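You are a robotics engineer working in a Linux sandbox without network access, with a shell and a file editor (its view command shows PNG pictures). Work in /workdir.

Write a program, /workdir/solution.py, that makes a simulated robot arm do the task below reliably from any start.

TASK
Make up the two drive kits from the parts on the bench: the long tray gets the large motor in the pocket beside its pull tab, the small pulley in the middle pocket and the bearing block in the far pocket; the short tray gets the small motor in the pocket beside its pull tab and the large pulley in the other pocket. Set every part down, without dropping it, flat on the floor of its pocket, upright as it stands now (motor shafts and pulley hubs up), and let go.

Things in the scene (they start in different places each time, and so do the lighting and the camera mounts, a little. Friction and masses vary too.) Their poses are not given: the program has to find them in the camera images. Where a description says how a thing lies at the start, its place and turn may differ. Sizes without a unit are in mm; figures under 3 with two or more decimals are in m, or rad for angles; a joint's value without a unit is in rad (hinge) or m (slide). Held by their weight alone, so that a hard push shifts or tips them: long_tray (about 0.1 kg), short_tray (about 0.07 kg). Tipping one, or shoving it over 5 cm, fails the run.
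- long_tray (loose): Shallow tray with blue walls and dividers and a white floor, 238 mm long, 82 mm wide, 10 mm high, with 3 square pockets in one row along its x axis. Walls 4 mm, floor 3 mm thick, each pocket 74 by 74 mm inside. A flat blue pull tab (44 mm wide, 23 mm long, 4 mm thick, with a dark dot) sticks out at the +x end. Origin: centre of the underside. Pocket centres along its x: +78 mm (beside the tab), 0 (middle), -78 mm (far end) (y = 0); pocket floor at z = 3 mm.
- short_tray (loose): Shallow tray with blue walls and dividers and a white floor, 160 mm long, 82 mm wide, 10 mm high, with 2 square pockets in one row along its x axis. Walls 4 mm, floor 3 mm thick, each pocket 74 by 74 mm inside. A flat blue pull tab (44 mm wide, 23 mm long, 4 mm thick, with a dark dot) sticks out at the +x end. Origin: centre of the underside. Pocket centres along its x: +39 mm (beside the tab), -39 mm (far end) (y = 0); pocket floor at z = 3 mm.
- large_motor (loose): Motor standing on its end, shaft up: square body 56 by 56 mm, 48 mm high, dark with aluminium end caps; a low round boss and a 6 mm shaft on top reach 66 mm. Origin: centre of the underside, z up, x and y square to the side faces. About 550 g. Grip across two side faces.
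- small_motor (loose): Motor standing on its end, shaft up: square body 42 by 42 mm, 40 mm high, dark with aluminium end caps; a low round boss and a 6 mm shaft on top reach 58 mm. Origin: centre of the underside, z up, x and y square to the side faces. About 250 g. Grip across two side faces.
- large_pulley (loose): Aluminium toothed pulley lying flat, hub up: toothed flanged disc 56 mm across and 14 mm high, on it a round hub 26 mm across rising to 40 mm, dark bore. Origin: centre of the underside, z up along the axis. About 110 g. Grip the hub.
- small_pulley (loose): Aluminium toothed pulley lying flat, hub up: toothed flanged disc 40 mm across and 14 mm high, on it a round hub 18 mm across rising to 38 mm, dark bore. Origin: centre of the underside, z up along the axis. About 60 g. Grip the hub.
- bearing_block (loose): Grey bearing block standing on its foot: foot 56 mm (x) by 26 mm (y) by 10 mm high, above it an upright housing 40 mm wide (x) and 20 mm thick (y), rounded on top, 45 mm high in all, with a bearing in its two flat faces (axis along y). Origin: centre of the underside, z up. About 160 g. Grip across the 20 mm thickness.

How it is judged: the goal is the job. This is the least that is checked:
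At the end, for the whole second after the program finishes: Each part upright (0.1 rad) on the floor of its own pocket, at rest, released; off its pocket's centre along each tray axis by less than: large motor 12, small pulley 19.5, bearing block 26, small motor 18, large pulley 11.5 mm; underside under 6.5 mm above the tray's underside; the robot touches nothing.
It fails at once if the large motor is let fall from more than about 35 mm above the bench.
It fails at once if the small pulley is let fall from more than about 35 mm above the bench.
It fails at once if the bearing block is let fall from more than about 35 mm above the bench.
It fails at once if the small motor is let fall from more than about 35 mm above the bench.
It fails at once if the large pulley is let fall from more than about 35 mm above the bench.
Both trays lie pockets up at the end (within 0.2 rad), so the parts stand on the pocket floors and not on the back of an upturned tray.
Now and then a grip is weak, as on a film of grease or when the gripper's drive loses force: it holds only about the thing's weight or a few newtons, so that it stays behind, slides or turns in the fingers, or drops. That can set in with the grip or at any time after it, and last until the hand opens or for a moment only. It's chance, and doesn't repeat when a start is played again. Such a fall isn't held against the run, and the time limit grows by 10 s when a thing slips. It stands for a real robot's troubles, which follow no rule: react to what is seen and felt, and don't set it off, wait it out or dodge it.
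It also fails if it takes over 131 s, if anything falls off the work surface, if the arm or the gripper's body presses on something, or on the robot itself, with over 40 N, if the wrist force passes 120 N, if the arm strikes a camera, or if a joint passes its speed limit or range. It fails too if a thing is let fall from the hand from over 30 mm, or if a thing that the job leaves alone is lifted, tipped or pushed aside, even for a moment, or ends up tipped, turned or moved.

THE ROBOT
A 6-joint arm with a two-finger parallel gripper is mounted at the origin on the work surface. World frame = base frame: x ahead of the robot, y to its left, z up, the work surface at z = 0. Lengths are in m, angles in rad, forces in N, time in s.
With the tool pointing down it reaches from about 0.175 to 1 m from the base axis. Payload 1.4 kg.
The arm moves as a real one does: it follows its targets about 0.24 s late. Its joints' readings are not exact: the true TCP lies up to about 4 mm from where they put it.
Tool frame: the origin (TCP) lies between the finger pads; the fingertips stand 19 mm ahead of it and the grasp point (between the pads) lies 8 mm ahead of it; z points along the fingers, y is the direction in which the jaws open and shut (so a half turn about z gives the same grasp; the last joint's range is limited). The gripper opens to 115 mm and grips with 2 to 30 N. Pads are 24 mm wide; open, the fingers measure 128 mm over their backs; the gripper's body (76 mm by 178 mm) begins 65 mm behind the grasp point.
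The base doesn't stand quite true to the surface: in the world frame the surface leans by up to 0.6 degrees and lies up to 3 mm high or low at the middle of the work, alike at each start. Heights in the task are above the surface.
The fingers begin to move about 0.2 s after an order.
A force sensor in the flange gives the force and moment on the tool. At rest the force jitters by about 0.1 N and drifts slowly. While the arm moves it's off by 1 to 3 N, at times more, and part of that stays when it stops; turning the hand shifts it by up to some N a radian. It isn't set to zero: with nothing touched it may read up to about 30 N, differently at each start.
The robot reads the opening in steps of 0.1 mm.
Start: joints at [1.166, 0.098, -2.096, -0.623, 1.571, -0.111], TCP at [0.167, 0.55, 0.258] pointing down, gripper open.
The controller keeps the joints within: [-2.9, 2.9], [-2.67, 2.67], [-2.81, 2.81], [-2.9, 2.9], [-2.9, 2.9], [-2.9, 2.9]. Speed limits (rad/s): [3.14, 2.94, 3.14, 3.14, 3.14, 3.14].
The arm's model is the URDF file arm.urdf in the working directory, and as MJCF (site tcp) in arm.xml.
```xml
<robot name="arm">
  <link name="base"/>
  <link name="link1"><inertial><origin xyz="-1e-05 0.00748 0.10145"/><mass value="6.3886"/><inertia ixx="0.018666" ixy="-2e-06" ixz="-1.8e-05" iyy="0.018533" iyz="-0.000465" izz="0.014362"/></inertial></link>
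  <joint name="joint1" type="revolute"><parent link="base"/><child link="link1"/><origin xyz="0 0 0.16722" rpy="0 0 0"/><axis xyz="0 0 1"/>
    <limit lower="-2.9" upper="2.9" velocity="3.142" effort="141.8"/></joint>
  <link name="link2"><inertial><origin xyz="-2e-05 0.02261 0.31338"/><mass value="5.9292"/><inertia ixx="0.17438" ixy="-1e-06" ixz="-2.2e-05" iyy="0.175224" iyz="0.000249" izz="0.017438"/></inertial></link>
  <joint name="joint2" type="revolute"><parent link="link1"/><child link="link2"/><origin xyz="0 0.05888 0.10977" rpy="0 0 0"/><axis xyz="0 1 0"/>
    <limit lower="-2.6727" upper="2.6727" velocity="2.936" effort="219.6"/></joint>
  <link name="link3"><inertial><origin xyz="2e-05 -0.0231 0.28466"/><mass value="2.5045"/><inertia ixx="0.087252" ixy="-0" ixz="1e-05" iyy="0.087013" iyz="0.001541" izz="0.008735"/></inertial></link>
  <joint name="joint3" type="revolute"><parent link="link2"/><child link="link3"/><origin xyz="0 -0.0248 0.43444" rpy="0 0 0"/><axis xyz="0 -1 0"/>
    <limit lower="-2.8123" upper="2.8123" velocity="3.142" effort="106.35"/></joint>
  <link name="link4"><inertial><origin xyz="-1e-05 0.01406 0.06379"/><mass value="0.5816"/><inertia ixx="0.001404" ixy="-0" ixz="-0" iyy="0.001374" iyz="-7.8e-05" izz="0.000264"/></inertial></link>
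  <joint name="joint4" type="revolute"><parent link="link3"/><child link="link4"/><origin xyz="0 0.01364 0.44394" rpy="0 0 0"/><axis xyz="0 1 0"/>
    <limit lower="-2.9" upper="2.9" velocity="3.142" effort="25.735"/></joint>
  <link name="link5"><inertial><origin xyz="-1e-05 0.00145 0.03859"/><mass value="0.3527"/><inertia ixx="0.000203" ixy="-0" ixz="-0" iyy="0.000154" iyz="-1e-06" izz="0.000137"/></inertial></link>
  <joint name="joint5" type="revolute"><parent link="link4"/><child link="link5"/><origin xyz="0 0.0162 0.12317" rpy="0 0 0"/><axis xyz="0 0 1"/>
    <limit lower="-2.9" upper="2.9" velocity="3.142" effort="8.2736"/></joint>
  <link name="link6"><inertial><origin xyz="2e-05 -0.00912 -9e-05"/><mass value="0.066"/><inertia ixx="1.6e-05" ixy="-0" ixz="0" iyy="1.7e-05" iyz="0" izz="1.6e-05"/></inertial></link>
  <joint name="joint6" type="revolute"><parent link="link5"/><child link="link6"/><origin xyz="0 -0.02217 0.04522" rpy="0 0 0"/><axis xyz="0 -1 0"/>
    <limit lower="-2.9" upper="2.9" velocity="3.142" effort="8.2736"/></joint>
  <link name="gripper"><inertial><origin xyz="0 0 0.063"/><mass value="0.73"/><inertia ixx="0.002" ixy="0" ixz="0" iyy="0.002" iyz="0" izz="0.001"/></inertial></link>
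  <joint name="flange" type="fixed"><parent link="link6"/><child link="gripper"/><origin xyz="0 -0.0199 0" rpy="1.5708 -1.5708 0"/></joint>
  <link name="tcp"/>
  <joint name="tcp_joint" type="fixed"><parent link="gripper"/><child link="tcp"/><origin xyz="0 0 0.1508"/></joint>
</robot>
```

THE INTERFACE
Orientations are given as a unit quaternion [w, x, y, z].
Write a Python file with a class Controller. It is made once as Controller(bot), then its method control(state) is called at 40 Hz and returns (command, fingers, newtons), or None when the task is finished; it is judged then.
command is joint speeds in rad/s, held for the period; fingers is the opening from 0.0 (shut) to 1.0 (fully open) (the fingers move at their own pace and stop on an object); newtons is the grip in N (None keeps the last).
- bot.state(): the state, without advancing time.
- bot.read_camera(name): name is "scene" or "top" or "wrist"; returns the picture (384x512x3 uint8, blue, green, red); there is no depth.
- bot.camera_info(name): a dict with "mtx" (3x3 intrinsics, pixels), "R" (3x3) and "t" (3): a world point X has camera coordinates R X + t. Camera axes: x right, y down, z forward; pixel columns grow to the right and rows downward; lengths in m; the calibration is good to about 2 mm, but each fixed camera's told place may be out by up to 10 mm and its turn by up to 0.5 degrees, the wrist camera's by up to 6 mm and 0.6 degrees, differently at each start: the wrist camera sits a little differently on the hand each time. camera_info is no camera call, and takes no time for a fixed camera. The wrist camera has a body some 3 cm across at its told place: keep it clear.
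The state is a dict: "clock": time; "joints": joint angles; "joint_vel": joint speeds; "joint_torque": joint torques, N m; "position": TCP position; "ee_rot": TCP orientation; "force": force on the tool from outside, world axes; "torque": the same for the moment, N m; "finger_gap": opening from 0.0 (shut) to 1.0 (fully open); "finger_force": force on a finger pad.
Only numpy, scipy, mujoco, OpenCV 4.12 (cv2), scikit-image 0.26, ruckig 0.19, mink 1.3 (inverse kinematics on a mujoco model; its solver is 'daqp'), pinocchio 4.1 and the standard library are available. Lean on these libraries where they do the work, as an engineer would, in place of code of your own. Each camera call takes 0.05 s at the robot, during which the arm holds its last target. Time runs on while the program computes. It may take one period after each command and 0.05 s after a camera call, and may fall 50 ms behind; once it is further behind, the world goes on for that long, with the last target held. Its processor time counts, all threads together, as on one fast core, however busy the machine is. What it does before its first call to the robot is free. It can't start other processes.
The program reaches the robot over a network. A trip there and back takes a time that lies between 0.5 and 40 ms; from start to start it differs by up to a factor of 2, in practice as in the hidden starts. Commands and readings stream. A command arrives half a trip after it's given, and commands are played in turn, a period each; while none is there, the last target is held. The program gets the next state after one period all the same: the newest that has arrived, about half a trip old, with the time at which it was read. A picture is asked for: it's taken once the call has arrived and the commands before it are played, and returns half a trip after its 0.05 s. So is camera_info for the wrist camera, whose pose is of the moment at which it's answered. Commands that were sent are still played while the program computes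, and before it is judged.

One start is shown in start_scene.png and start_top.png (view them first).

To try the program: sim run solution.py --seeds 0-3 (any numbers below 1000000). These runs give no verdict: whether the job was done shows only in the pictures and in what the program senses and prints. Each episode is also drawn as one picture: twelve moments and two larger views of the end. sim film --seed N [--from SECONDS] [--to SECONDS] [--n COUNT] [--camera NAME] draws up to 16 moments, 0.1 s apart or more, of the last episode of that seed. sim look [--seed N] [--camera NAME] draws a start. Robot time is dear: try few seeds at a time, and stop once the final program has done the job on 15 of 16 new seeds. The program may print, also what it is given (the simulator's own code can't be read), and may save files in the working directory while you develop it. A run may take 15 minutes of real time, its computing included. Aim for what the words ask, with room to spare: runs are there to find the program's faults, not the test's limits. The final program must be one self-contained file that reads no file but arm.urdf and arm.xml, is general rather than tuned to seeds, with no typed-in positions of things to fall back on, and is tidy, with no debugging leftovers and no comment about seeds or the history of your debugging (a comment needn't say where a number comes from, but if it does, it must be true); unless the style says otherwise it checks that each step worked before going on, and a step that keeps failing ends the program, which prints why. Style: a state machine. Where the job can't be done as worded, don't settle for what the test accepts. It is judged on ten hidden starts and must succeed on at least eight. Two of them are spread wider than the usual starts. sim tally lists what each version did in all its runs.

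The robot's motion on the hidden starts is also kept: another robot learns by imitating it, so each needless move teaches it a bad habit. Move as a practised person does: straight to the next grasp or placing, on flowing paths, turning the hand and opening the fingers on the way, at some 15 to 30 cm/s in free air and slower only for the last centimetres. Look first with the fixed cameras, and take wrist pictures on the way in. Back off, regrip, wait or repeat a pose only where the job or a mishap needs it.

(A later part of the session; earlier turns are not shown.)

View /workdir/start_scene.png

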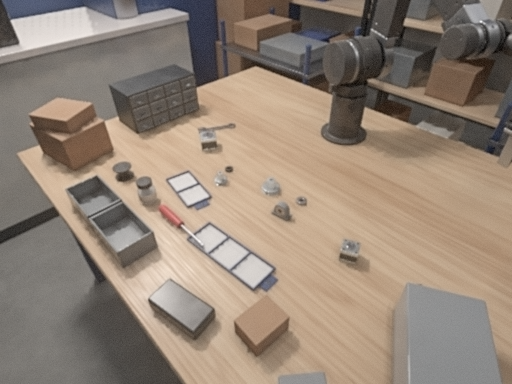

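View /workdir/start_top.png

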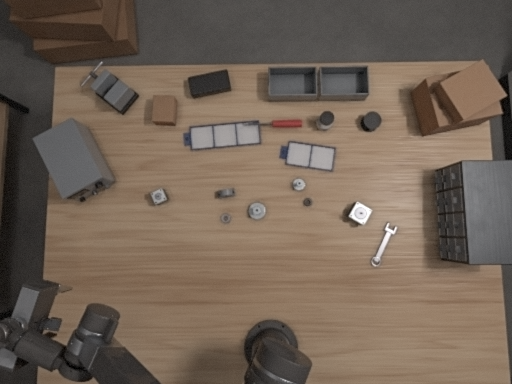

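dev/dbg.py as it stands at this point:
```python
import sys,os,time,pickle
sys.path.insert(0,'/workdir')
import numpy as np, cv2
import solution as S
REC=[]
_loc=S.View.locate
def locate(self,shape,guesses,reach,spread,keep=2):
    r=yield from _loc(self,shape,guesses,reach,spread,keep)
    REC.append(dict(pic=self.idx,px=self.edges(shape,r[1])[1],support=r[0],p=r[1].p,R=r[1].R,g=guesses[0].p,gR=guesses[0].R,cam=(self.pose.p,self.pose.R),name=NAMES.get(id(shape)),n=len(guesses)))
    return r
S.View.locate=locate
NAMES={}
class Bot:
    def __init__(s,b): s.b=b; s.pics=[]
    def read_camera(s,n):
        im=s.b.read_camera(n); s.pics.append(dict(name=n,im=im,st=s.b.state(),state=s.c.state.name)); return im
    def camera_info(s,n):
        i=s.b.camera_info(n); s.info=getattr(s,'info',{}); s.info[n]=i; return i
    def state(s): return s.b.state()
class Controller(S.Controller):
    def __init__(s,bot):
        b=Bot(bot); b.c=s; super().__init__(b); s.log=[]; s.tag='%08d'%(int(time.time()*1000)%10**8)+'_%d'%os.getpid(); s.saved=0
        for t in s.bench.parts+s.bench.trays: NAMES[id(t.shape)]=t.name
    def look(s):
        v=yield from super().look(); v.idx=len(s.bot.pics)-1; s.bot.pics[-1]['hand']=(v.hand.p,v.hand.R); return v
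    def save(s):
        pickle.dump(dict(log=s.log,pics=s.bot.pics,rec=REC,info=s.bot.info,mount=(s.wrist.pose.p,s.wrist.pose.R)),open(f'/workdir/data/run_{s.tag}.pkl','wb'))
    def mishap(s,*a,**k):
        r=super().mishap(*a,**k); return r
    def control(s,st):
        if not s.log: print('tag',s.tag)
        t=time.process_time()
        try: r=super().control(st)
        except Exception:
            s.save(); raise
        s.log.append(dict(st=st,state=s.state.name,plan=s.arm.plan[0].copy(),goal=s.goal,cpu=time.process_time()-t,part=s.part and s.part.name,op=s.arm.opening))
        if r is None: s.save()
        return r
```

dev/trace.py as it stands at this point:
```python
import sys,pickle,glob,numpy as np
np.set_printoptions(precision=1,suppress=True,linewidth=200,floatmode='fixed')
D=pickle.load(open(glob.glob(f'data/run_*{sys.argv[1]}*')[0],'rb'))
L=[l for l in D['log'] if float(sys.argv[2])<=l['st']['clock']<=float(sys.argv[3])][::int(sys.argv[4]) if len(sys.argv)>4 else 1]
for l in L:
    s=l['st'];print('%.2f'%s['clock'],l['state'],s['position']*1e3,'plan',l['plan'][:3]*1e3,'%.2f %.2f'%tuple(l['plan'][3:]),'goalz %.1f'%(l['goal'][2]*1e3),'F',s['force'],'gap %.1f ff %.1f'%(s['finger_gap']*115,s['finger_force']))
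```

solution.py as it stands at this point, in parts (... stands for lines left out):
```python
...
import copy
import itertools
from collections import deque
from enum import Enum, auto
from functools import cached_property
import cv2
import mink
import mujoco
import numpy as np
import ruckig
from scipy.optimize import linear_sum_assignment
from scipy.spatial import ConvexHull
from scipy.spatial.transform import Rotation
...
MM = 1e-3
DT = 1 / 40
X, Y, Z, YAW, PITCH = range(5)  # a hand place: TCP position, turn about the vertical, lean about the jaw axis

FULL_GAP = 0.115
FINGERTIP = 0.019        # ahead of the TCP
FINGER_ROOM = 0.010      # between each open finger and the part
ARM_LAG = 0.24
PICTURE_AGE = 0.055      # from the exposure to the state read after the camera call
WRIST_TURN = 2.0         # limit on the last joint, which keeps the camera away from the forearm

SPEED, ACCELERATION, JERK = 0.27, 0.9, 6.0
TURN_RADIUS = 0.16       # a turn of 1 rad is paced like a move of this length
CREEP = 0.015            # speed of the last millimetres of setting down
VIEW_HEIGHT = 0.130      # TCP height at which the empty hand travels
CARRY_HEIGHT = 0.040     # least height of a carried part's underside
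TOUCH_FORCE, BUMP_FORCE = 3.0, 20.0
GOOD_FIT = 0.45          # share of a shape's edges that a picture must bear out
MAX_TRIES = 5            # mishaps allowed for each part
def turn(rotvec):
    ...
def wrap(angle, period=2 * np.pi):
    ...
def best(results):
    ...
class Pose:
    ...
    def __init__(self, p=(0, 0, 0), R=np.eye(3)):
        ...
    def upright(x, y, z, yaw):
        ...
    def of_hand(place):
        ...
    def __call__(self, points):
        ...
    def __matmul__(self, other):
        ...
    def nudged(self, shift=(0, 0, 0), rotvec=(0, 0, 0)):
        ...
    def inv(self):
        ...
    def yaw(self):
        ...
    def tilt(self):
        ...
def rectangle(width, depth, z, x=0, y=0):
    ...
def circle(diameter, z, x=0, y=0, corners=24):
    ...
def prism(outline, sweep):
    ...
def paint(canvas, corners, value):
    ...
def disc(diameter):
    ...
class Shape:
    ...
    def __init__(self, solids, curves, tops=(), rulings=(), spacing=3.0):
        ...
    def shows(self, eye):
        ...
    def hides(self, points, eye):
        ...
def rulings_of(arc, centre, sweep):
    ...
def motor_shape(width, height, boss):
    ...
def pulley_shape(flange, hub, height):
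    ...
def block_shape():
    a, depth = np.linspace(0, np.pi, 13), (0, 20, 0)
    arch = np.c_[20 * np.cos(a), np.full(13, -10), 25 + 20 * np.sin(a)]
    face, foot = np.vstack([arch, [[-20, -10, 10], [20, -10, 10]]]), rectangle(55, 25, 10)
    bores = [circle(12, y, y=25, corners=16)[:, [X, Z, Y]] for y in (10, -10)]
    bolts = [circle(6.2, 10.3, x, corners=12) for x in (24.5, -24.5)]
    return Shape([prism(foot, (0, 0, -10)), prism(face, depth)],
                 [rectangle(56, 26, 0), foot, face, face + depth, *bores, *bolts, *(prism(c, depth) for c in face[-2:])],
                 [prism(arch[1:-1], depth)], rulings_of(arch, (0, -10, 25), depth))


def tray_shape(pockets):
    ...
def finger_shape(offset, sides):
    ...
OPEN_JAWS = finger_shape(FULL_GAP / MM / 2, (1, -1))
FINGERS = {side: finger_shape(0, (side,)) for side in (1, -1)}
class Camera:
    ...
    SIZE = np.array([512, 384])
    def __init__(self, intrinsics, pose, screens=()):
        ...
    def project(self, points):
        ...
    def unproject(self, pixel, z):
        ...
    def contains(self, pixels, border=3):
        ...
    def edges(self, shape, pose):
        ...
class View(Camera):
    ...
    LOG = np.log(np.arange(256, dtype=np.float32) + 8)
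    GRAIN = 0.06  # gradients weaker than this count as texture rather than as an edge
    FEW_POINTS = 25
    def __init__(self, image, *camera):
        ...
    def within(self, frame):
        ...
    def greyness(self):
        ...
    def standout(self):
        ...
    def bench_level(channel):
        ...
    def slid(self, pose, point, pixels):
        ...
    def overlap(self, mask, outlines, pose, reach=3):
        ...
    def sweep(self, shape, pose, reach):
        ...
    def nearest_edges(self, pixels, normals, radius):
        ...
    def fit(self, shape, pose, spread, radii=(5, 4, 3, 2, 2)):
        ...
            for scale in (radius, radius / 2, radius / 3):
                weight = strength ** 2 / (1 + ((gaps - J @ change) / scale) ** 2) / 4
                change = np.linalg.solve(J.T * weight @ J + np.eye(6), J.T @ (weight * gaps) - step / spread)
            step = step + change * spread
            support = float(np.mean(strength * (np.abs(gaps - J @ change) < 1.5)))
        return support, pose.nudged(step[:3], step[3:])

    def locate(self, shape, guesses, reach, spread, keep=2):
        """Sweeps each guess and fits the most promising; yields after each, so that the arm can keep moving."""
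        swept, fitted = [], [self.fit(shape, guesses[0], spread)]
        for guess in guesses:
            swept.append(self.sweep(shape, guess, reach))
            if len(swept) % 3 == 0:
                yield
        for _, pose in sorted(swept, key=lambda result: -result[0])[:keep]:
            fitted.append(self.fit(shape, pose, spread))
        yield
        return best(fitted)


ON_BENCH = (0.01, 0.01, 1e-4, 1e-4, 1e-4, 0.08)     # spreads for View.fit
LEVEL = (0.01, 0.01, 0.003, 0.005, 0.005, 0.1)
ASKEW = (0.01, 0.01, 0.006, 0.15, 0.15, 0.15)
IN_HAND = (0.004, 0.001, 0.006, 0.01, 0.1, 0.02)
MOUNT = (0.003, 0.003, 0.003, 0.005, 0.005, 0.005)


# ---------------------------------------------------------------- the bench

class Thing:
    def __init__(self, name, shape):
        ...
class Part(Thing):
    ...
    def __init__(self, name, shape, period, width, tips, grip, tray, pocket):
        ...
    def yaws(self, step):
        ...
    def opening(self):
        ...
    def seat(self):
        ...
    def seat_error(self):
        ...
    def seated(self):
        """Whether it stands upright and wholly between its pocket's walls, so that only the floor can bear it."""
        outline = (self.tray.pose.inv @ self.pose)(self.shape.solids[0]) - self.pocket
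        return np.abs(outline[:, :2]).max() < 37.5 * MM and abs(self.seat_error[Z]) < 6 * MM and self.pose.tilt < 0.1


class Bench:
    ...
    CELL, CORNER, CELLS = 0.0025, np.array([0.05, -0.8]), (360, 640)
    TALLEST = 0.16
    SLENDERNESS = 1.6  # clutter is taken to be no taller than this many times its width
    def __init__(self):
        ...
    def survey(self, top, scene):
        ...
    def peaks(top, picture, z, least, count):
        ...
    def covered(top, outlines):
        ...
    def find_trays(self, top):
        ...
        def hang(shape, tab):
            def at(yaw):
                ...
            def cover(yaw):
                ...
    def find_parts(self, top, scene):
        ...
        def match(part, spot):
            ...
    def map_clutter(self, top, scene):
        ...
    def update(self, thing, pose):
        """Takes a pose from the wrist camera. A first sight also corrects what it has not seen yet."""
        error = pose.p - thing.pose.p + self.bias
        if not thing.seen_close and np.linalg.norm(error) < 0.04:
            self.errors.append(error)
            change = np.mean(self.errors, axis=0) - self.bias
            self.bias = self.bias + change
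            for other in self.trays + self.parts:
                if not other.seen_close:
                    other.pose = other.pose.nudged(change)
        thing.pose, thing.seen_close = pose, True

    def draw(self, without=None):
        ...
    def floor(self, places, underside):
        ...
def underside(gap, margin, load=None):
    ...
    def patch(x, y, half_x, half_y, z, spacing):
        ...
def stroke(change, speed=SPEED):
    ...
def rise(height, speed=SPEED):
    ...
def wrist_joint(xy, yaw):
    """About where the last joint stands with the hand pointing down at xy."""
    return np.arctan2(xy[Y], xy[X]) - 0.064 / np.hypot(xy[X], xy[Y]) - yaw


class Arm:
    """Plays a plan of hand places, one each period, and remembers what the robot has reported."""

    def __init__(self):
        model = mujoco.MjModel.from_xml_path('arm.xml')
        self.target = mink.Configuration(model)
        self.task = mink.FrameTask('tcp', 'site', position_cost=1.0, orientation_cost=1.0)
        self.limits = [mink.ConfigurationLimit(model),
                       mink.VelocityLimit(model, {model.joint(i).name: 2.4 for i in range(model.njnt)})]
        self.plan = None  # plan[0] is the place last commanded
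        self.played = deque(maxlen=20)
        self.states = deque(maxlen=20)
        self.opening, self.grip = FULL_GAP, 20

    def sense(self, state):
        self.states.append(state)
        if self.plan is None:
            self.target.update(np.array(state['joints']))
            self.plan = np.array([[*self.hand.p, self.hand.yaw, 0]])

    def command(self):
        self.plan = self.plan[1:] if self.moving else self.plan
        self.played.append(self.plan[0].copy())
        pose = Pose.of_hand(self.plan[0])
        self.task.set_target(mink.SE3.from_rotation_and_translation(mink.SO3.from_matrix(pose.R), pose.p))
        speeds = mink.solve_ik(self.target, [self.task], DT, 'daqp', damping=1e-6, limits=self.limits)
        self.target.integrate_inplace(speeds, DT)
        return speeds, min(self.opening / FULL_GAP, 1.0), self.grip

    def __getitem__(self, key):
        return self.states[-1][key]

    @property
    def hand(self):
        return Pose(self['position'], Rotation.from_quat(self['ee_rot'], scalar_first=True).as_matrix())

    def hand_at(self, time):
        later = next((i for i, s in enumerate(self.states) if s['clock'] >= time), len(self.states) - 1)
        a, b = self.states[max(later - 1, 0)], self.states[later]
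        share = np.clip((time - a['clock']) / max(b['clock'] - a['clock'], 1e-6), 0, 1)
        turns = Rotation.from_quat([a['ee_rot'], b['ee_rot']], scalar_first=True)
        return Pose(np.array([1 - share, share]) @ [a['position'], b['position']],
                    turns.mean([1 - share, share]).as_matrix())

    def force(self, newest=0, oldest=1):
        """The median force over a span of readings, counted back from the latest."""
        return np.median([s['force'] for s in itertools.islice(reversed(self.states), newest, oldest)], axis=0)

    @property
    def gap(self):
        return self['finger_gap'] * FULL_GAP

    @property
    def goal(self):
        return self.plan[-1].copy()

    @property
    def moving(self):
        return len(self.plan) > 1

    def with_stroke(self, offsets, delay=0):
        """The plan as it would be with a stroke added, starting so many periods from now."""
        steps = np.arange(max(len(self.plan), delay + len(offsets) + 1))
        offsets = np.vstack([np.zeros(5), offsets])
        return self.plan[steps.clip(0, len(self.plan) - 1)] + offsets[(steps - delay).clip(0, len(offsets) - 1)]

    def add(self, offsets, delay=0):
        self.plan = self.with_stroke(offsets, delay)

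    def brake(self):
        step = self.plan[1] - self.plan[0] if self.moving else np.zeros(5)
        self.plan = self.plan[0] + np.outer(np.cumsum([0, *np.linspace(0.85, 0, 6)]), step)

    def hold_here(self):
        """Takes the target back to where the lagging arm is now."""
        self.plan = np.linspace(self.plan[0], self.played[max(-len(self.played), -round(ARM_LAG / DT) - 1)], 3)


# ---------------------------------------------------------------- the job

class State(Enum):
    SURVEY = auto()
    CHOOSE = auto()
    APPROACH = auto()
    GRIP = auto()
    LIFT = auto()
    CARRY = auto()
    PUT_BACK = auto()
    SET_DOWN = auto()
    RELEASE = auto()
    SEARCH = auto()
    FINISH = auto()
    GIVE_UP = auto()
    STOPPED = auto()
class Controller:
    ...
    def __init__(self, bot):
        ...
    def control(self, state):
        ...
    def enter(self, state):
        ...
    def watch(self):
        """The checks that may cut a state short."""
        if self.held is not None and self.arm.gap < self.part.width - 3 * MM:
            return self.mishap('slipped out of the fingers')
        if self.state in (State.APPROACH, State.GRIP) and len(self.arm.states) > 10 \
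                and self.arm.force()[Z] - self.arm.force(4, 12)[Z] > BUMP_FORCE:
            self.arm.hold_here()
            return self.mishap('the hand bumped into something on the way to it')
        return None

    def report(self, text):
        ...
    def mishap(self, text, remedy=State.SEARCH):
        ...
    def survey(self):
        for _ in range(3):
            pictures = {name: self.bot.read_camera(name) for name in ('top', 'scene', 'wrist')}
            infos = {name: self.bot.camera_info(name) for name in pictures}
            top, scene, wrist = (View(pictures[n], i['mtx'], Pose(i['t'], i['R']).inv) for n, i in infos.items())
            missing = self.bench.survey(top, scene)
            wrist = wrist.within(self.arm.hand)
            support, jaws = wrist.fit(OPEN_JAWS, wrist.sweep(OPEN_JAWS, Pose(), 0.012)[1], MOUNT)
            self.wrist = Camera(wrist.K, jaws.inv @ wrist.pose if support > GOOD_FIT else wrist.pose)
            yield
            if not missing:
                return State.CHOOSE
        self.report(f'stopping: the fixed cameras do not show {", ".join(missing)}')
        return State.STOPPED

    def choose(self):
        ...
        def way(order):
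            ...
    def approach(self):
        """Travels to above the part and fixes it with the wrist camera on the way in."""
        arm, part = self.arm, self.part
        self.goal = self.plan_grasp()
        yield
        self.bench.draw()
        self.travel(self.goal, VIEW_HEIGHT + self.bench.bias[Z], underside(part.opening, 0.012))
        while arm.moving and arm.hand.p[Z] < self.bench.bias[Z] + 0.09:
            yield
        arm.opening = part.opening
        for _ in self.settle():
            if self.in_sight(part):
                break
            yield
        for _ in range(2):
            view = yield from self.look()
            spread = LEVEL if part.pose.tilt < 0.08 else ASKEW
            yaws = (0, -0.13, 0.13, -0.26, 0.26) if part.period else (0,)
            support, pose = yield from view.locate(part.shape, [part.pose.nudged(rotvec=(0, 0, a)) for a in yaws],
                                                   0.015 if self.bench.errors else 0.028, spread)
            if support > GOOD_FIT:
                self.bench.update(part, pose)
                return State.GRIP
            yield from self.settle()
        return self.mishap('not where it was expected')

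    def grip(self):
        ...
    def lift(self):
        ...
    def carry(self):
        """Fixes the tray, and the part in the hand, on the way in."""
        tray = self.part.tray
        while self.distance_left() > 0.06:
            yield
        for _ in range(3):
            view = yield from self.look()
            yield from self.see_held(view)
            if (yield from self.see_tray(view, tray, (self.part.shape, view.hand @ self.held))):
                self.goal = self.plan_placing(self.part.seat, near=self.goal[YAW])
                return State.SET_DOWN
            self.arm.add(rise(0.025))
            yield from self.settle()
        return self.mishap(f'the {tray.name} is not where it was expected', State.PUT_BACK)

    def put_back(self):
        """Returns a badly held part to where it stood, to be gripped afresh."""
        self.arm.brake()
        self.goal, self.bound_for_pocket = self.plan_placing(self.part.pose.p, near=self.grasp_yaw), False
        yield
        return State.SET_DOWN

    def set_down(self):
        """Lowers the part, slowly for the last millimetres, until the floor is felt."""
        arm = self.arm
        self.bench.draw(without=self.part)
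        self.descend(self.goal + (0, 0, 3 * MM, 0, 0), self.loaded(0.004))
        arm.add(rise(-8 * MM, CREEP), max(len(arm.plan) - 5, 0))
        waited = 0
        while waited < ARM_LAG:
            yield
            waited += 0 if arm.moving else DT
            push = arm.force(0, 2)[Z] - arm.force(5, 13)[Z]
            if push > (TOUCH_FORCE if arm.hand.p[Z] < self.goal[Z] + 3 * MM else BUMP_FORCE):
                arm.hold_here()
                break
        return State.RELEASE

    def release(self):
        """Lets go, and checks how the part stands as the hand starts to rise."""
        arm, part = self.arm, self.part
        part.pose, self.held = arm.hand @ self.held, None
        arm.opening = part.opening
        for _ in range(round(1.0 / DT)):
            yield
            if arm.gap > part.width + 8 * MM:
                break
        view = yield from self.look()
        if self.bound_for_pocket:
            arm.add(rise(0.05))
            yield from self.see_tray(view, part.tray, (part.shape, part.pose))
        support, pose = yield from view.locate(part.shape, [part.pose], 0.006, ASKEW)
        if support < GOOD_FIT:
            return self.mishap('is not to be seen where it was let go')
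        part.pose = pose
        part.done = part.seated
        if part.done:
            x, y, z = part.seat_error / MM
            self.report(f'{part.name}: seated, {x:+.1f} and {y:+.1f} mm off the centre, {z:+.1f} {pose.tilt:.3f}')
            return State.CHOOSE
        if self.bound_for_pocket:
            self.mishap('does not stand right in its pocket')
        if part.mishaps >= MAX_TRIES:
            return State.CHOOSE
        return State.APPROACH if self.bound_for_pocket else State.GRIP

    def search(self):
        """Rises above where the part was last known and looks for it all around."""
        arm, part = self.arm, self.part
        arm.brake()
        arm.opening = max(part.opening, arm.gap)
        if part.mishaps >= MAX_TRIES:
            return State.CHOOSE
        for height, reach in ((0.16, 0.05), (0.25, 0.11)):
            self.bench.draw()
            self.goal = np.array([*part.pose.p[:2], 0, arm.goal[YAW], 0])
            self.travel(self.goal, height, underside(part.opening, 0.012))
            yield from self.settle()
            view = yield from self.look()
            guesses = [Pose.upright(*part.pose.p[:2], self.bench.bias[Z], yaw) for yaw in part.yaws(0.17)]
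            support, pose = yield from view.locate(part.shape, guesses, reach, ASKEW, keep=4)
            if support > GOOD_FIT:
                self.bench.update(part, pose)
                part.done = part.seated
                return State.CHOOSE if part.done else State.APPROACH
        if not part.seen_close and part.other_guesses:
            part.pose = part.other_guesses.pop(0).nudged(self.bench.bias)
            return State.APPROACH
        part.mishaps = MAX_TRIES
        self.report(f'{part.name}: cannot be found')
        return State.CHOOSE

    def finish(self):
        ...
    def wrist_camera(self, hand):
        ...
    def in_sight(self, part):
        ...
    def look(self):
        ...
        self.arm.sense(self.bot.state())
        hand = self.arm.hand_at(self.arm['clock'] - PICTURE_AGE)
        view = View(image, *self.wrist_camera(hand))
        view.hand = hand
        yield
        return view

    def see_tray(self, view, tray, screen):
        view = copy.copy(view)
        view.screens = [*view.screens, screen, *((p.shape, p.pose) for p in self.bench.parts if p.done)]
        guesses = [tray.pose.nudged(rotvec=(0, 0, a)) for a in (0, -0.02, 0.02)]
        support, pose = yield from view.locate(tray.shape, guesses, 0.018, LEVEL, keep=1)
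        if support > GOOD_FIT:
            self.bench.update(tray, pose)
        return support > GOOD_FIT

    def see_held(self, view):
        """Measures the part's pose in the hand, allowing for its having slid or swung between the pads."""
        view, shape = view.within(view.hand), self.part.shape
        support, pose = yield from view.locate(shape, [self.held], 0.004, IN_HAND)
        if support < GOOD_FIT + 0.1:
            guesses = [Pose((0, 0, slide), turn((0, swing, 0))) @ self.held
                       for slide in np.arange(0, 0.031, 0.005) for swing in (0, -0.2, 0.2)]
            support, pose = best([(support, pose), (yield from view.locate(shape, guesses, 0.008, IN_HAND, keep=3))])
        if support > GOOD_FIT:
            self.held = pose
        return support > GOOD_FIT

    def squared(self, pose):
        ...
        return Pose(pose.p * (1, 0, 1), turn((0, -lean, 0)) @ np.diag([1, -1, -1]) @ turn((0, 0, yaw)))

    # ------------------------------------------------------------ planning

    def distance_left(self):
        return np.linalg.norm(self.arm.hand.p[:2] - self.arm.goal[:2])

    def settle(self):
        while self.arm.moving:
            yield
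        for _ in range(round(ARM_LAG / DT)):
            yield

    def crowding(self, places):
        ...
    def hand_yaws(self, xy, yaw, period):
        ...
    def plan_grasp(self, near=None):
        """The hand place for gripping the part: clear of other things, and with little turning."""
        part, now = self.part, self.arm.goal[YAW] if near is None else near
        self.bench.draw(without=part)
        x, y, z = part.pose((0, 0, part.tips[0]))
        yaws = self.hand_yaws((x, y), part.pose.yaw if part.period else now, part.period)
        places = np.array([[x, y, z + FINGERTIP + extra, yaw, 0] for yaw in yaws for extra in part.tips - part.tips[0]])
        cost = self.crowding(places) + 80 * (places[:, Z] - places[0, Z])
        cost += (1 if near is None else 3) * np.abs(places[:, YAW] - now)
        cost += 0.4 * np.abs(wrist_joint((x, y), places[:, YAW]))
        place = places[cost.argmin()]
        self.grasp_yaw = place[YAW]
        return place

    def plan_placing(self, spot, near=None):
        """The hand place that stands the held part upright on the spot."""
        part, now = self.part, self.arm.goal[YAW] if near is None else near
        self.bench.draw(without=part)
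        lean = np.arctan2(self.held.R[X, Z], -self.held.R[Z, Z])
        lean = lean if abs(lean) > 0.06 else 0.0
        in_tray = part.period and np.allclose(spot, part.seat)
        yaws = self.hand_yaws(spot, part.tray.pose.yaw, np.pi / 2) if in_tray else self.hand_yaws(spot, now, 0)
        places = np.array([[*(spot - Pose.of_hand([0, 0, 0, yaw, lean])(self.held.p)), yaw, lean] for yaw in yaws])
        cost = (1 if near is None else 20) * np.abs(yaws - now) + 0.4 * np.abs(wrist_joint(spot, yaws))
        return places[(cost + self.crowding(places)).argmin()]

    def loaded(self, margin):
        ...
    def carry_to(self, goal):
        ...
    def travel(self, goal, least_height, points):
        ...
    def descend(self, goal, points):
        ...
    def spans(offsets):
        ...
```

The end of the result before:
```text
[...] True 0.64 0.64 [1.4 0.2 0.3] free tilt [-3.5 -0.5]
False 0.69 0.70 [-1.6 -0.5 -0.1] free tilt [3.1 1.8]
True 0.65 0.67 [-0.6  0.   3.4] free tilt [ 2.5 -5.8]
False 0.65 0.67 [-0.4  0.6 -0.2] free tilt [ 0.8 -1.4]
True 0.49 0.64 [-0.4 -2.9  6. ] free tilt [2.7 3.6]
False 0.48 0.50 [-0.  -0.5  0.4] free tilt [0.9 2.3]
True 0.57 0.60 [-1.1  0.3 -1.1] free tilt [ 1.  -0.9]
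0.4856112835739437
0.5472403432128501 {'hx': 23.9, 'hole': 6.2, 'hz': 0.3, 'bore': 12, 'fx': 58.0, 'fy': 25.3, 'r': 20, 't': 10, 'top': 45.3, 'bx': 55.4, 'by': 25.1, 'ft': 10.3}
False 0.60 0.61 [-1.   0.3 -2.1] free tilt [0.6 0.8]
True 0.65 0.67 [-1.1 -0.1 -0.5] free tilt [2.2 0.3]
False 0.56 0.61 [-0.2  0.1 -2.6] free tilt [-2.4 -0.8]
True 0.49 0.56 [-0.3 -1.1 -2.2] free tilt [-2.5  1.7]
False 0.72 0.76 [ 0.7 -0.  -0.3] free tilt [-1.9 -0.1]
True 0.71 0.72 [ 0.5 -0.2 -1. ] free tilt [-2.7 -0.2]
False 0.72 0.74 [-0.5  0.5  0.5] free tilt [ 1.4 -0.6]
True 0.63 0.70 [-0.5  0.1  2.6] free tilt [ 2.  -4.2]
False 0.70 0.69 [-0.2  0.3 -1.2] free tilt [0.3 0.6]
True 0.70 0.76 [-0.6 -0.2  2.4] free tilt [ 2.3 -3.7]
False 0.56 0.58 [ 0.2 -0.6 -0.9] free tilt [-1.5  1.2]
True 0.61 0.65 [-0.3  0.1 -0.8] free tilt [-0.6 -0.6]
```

```bash
cd /workdir; python3 - <<'EOF'
s=open('solution.py').read()
def rep(a,b):
    global s
    assert s.count(a)==1,(s.count(a),a); s=s.replace(a,b)
rep("rectangle(55, 25, 10)","rectangle(56, 25.4, 10)")
rep("for x in (24.5, -24.5)","for x in (24, -24)")
rep("[rectangle(56, 26, 0), foot, face, face + depth, *bores, *bolts, *(prism(c, depth) for c in face[-2:])]","[foot, foot - (0, 0, 10), face, face + depth, *bores, *bolts, *joints]")
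rep("    return Shape([prism(foot, (0, 0, -10))","    joints = [prism(corner, depth) for corner in face[-2:]]\n    return Shape([prism(foot, (0, 0, -10))")
rep("WRIST_TURN = 2.0         # limit on the last joint, which keeps the camera away from the forearm","WRIST_TURN = 2.6         # the last joint is kept within this at a grasp or a placing")
rep("orientation_cost=1.0","orientation_cost=0.05")
rep("damping=1e-6","damping=1e-9")
rep('''    def locate(self, shape, guesses, reach, spread, keep=2):
        """Sweeps each guess and fits the most promising; yields after each, so that the arm can keep moving."""
''','''    def locate(self, shape, guesses, reach, spread, looser=None, keep=2):
        """Sweeps the guesses and fits the most promising, yielding now and then so that the arm keeps moving.

        A fit with the looser spread is taken only where it is clearly better.
        """
''')
rep('''        yield
        return best(fitted)
''','''        yield
        support, pose = best(fitted)
        if looser is not None:
            loose = self.fit(shape, pose, looser)
            if loose[0] > support + 0.1:
                return loose
        return support, pose
''')
rep("IN_HAND = (0.004, 0.001, 0.006, 0.01, 0.1, 0.02)","SLID = (0.004, 0.001, 0.006, 0.01, 0.01, 0.02)\nSWUNG = (0.004, 0.001, 0.006, 0.01, 0.15, 0.02)")
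rep('''            spread = LEVEL if part.pose.tilt < 0.08 else ASKEW
''','')
rep('''            support, pose = yield from view.locate(part.shape, [part.pose.nudged(rotvec=(0, 0, a)) for a in yaws],
                                                   0.015 if self.bench.errors else 0.028, spread)
''','''            guesses = [part.pose.nudged(rotvec=(0, 0, yaw)) for yaw in yaws]
            support, pose = yield from view.locate(part.shape, guesses, 0.015 if self.bench.errors else 0.028, LEVEL)
''')
rep("view.locate(part.shape, [part.pose], 0.006, ASKEW)","view.locate(part.shape, [part.pose], 0.006, LEVEL, ASKEW)")
rep("view.locate(part.shape, guesses, reach, ASKEW, keep=4)","view.locate(part.shape, guesses, reach, LEVEL, ASKEW, keep=4)")
rep("view.locate(shape, [self.held], 0.004, IN_HAND)","view.locate(shape, [self.held], 0.004, SLID, SWUNG)")
rep('''            support, pose = best([(support, pose), (yield from view.locate(shape, guesses, 0.008, IN_HAND, keep=3))])
''','''            moved = yield from view.locate(shape, guesses, 0.008, SLID, SWUNG, keep=3)
            support, pose = moved if moved[0] > support + 0.05 else (support, pose)
''')
rep('''        part.pose, self.held = arm.hand @ self.held, None
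''','''        left = arm.hand @ self.held
        part.pose, self.held = Pose.upright(*left.p, left.yaw), None
''')
rep("self.pose.tilt < 0.1\n","self.pose.tilt < 0.25\n")
rep('''(0, 0, 3 * MM, 0, 0), self.loaded(0.004))
        arm.add(rise(-8 * MM, CREEP)''','''(0, 0, 3 * MM, 0, 0), self.loaded(0.004))
        arm.add(rise(-11 * MM, CREEP)''')
rep("self.goal[Z] + 3 * MM else BUMP","self.goal[Z] + 4 * MM else BUMP")
rep('''        if self.state in (State.APPROACH''','''        if self.state in (State.LIFT, State.CARRY) and self.arm['finger_force'] < 0.3 * self.part.grip \\
                and not self.near_pocket():
            return self.mishap('the grip has gone weak', State.PUT_DOWN)
        if self.state in (State.APPROACH''')
a=s.index("    def put_back");b=s.index("    def set_down")
s=s[:a]+'''    def put_down(self):
        """Makes for the nearest free spot on the way it came, where a badly held part can be gripped afresh."""
        arm, part = self.arm, self.part
        arm.brake()
        home = self.plan_placing(part.pose.p, near=self.grasp_yaw)
        places = np.linspace(arm.goal, home, 20)
        places[:, [Z, PITCH]] = home[[Z, PITCH]]
        room = underside(part.opening, 0.015, self.held(part.shape.corners))
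        free = self.bench.floor(places, room) < self.bench.bias[Z] + self.held.p[Z] + 5 * MM
        self.goal = places[free.argmax()] if free.any() and part.pose.p[Z] < self.bench.bias[Z] + 5 * MM else home
        self.bound_for_pocket = False
        yield
        return State.SET_DOWN

'''+s[b:]
s=s.replace("PUT_BACK","PUT_DOWN").replace("    GIVE_UP = auto()\n","")
rep('''    def settle(self):''','''    def near_pocket(self):
        return np.linalg.norm(self.arm.plan[0, :2] - self.part.seat[:2]) < 0.05

    def settle(self):''')
rep('''        for _ in range(3):
            view = yield from self.look()
            yield from self.see_held(view)
            if (yield from self.see_tray(view, tray, (self.part.shape, view.hand @ self.held))):''','''        for reach in (0.018, 0.035, 0.06):
            view = yield from self.look()
            yield from self.see_held(view)
            if (yield from self.see_tray(view, tray, (self.part.shape, view.hand @ self.held), reach)):''')
rep("def see_tray(self, view, tray, screen):","def see_tray(self, view, tray, screen, reach=0.018):")
rep('''for a in (0, -0.02, 0.02)]
        support, pose = yield from view.locate(tray.shape, guesses, 0.018, LEVEL, keep=1)''','''for a in np.r_[0, 0.02 * np.arange(-turns, turns + 1)]]
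        support, pose = yield from view.locate(tray.shape, guesses, reach, LEVEL, keep=1)''')
rep("        guesses = [tray.pose.nudged(","        turns = 1 if reach < 0.02 else 12\n        guesses = [tray.pose.nudged(")
rep('''        thing.pose, thing.seen_close = pose, True
''','''        for part in self.parts:
            if part.done and part.tray is thing:
                part.pose = pose @ thing.pose.inv @ part.pose
        thing.pose, thing.seen_close = pose, True
''')
rep("cost += 0.4 * np.abs(wrist_joint((x, y), places[:, YAW]))","cost += 0.25 * wrist_joint((x, y), places[:, YAW]) ** 2")
rep("+ 0.4 * np.abs(wrist_joint(spot, yaws))","+ 0.25 * wrist_joint(spot, yaws) ** 2")
rep(", {z:+.1f} {pose.tilt:.3f}')","')")
rep("x, y, z = part.seat_error / MM","x, y, _ = part.seat_error / MM")
open('solution.py','w').write(s)
d=open('dev/dbg.py').read()
d=d.replace("spread,keep=2):\n    r=yield from _loc(self,shape,guesses,reach,spread,keep)","*a,**k):\n    r=yield from _loc(self,shape,guesses,reach,*a,**k)")
open('dev/dbg.py','w').write(d)
EOF
cat > dev/plot.py <<'EOF'
import sys,pickle,glob,numpy as np,cv2
D=pickle.load(open(glob.glob(f'data/run_*{sys.argv[1]}*')[0],'rb'));L=D['log']
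t=np.array([l['st']['clock'] for l in L]);P=np.array([l['st']['position'] for l in L]);v=np.linalg.norm(np.gradient(P,t+np.arange(len(t))*1e-6,axis=0),axis=1)
im=np.full((1000,1700,3),255,np.uint8);sx=1680/t[-1]
def pl(x,y,c):cv2.polylines(im,[np.c_[x,y].astype(np.int32)],False,c,1,cv2.LINE_AA)
for k in (0,.1,.2,.3):pl([0,1700],[380-k*1000]*2,(220,220,220))
pl(t*sx,380-v*1000,(0,0,200));pl(t*sx,380-P[:,2]*1000,(200,0,0));pl(t*sx,380-np.array([l['st']['finger_gap'] for l in L])*115,(0,150,0))
pl(t*sx,200-np.array([l['st']['joints'][5] for l in L])*60,(0,0,0))
for p in D['pics']:pl([p['st']['clock']*sx]*2,[385,395],(0,0,0))
for k in range(0,int(t[-1]),2):cv2.putText(im,str(k),(int(k*sx),410),0,.4,0)
pl(850-P[:,1]*1500,990-P[:,2]*1500,(200,0,0));pl(850-P[:,1]*1500,900-P[:,0]*600,(0,0,200))
cv2.imwrite('m2.png',im)
EOF
sim run dev/dbg.py --seeds 3,12,20,32 2>&1 | grep -v drawn
```

```text
seed 3: ran (36.72 s, 0.63 s of it while the program computed)
  peaks (forces smoothed over 0.04 s; joint_speed as a share of its limit): {'wrist_N': 11.42, 'joint_speed': 0.3}
  printed:
    tag 16099425_22155
      6.8 s  small pulley: seated, +1.3 and -1.9 mm off the centre
     13.1 s  large pulley: seated, -0.6 and -2.2 mm off the centre
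     22.1 s  bearing block: seated, +0.2 and -1.5 mm off the centre
     28.6 s  small motor: seated, -3.0 and -1.1 mm off the centre
     34.5 s  large motor: seated, -0.9 and -2.4 mm off the centre
     35.4 s  both kits are made up
seed 12: ran (32.04 s, 0.62 s of it while the program computed)
  peaks (forces smoothed over 0.04 s; joint_speed as a share of its limit): {'wrist_N': 9.9, 'joint_speed': 0.22}
  printed:
    tag 16099415_22157
      7.9 s  large motor: seated, +0.3 and -0.2 mm off the centre
     14.3 s  small motor: seated, -0.1 and -0.7 mm off the centre
     19.1 s  large pulley: seated, -2.1 and -1.6 mm off the centre
     24.7 s  small pulley: seated, +0.1 and -3.6 mm off the centre
     29.8 s  bearing block: seated, -0.8 and -1.6 mm off the centre
     30.7 s  both kits are made up
seed 20: ran (33.42 s, 0.54 s of it while the program computed)
  peaks (forces smoothed over 0.04 s; joint_speed as a share of its limit): {'wrist_N': 10.76, 'joint_speed': 0.47}
  printed:
    tag 16099413_22158
      8.2 s  large motor: seated, -0.4 and -4.2 mm off the centre
     13.7 s  small motor: seated, +0.3 and -2.4 mm off the centre
     19.4 s  large pulley: seated, -2.0 and -4.1 mm off the centre
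     25.7 s  small pulley: seated, -1.6 and -2.4 mm off the centre
     31.2 s  bearing block: seated, +3.7 and +1.7 mm off the centre
     32.1 s  both kits are made up
seed 32: ran (36.74 s, 0.65 s of it while the program computed)
  peaks (forces smoothed over 0.04 s; joint_speed as a share of its limit): {'wrist_N': 9.65, 'joint_speed': 0.22}
  printed:
    tag 16099423_22159
      9.0 s  bearing block: seated, -3.1 and -2.9 mm off the centre
     15.4 s  large motor: seated, -0.5 and -4.6 mm off the centre
     21.0 s  small pulley: is not to be seen where it was let go
     28.4 s  large pulley: seated, -5.7 and -1.6 mm off the centre
     34.5 s  small motor: seated, -2.9 and -5.2 mm off the centre
     35.4 s  both kits are made up
4 run
```

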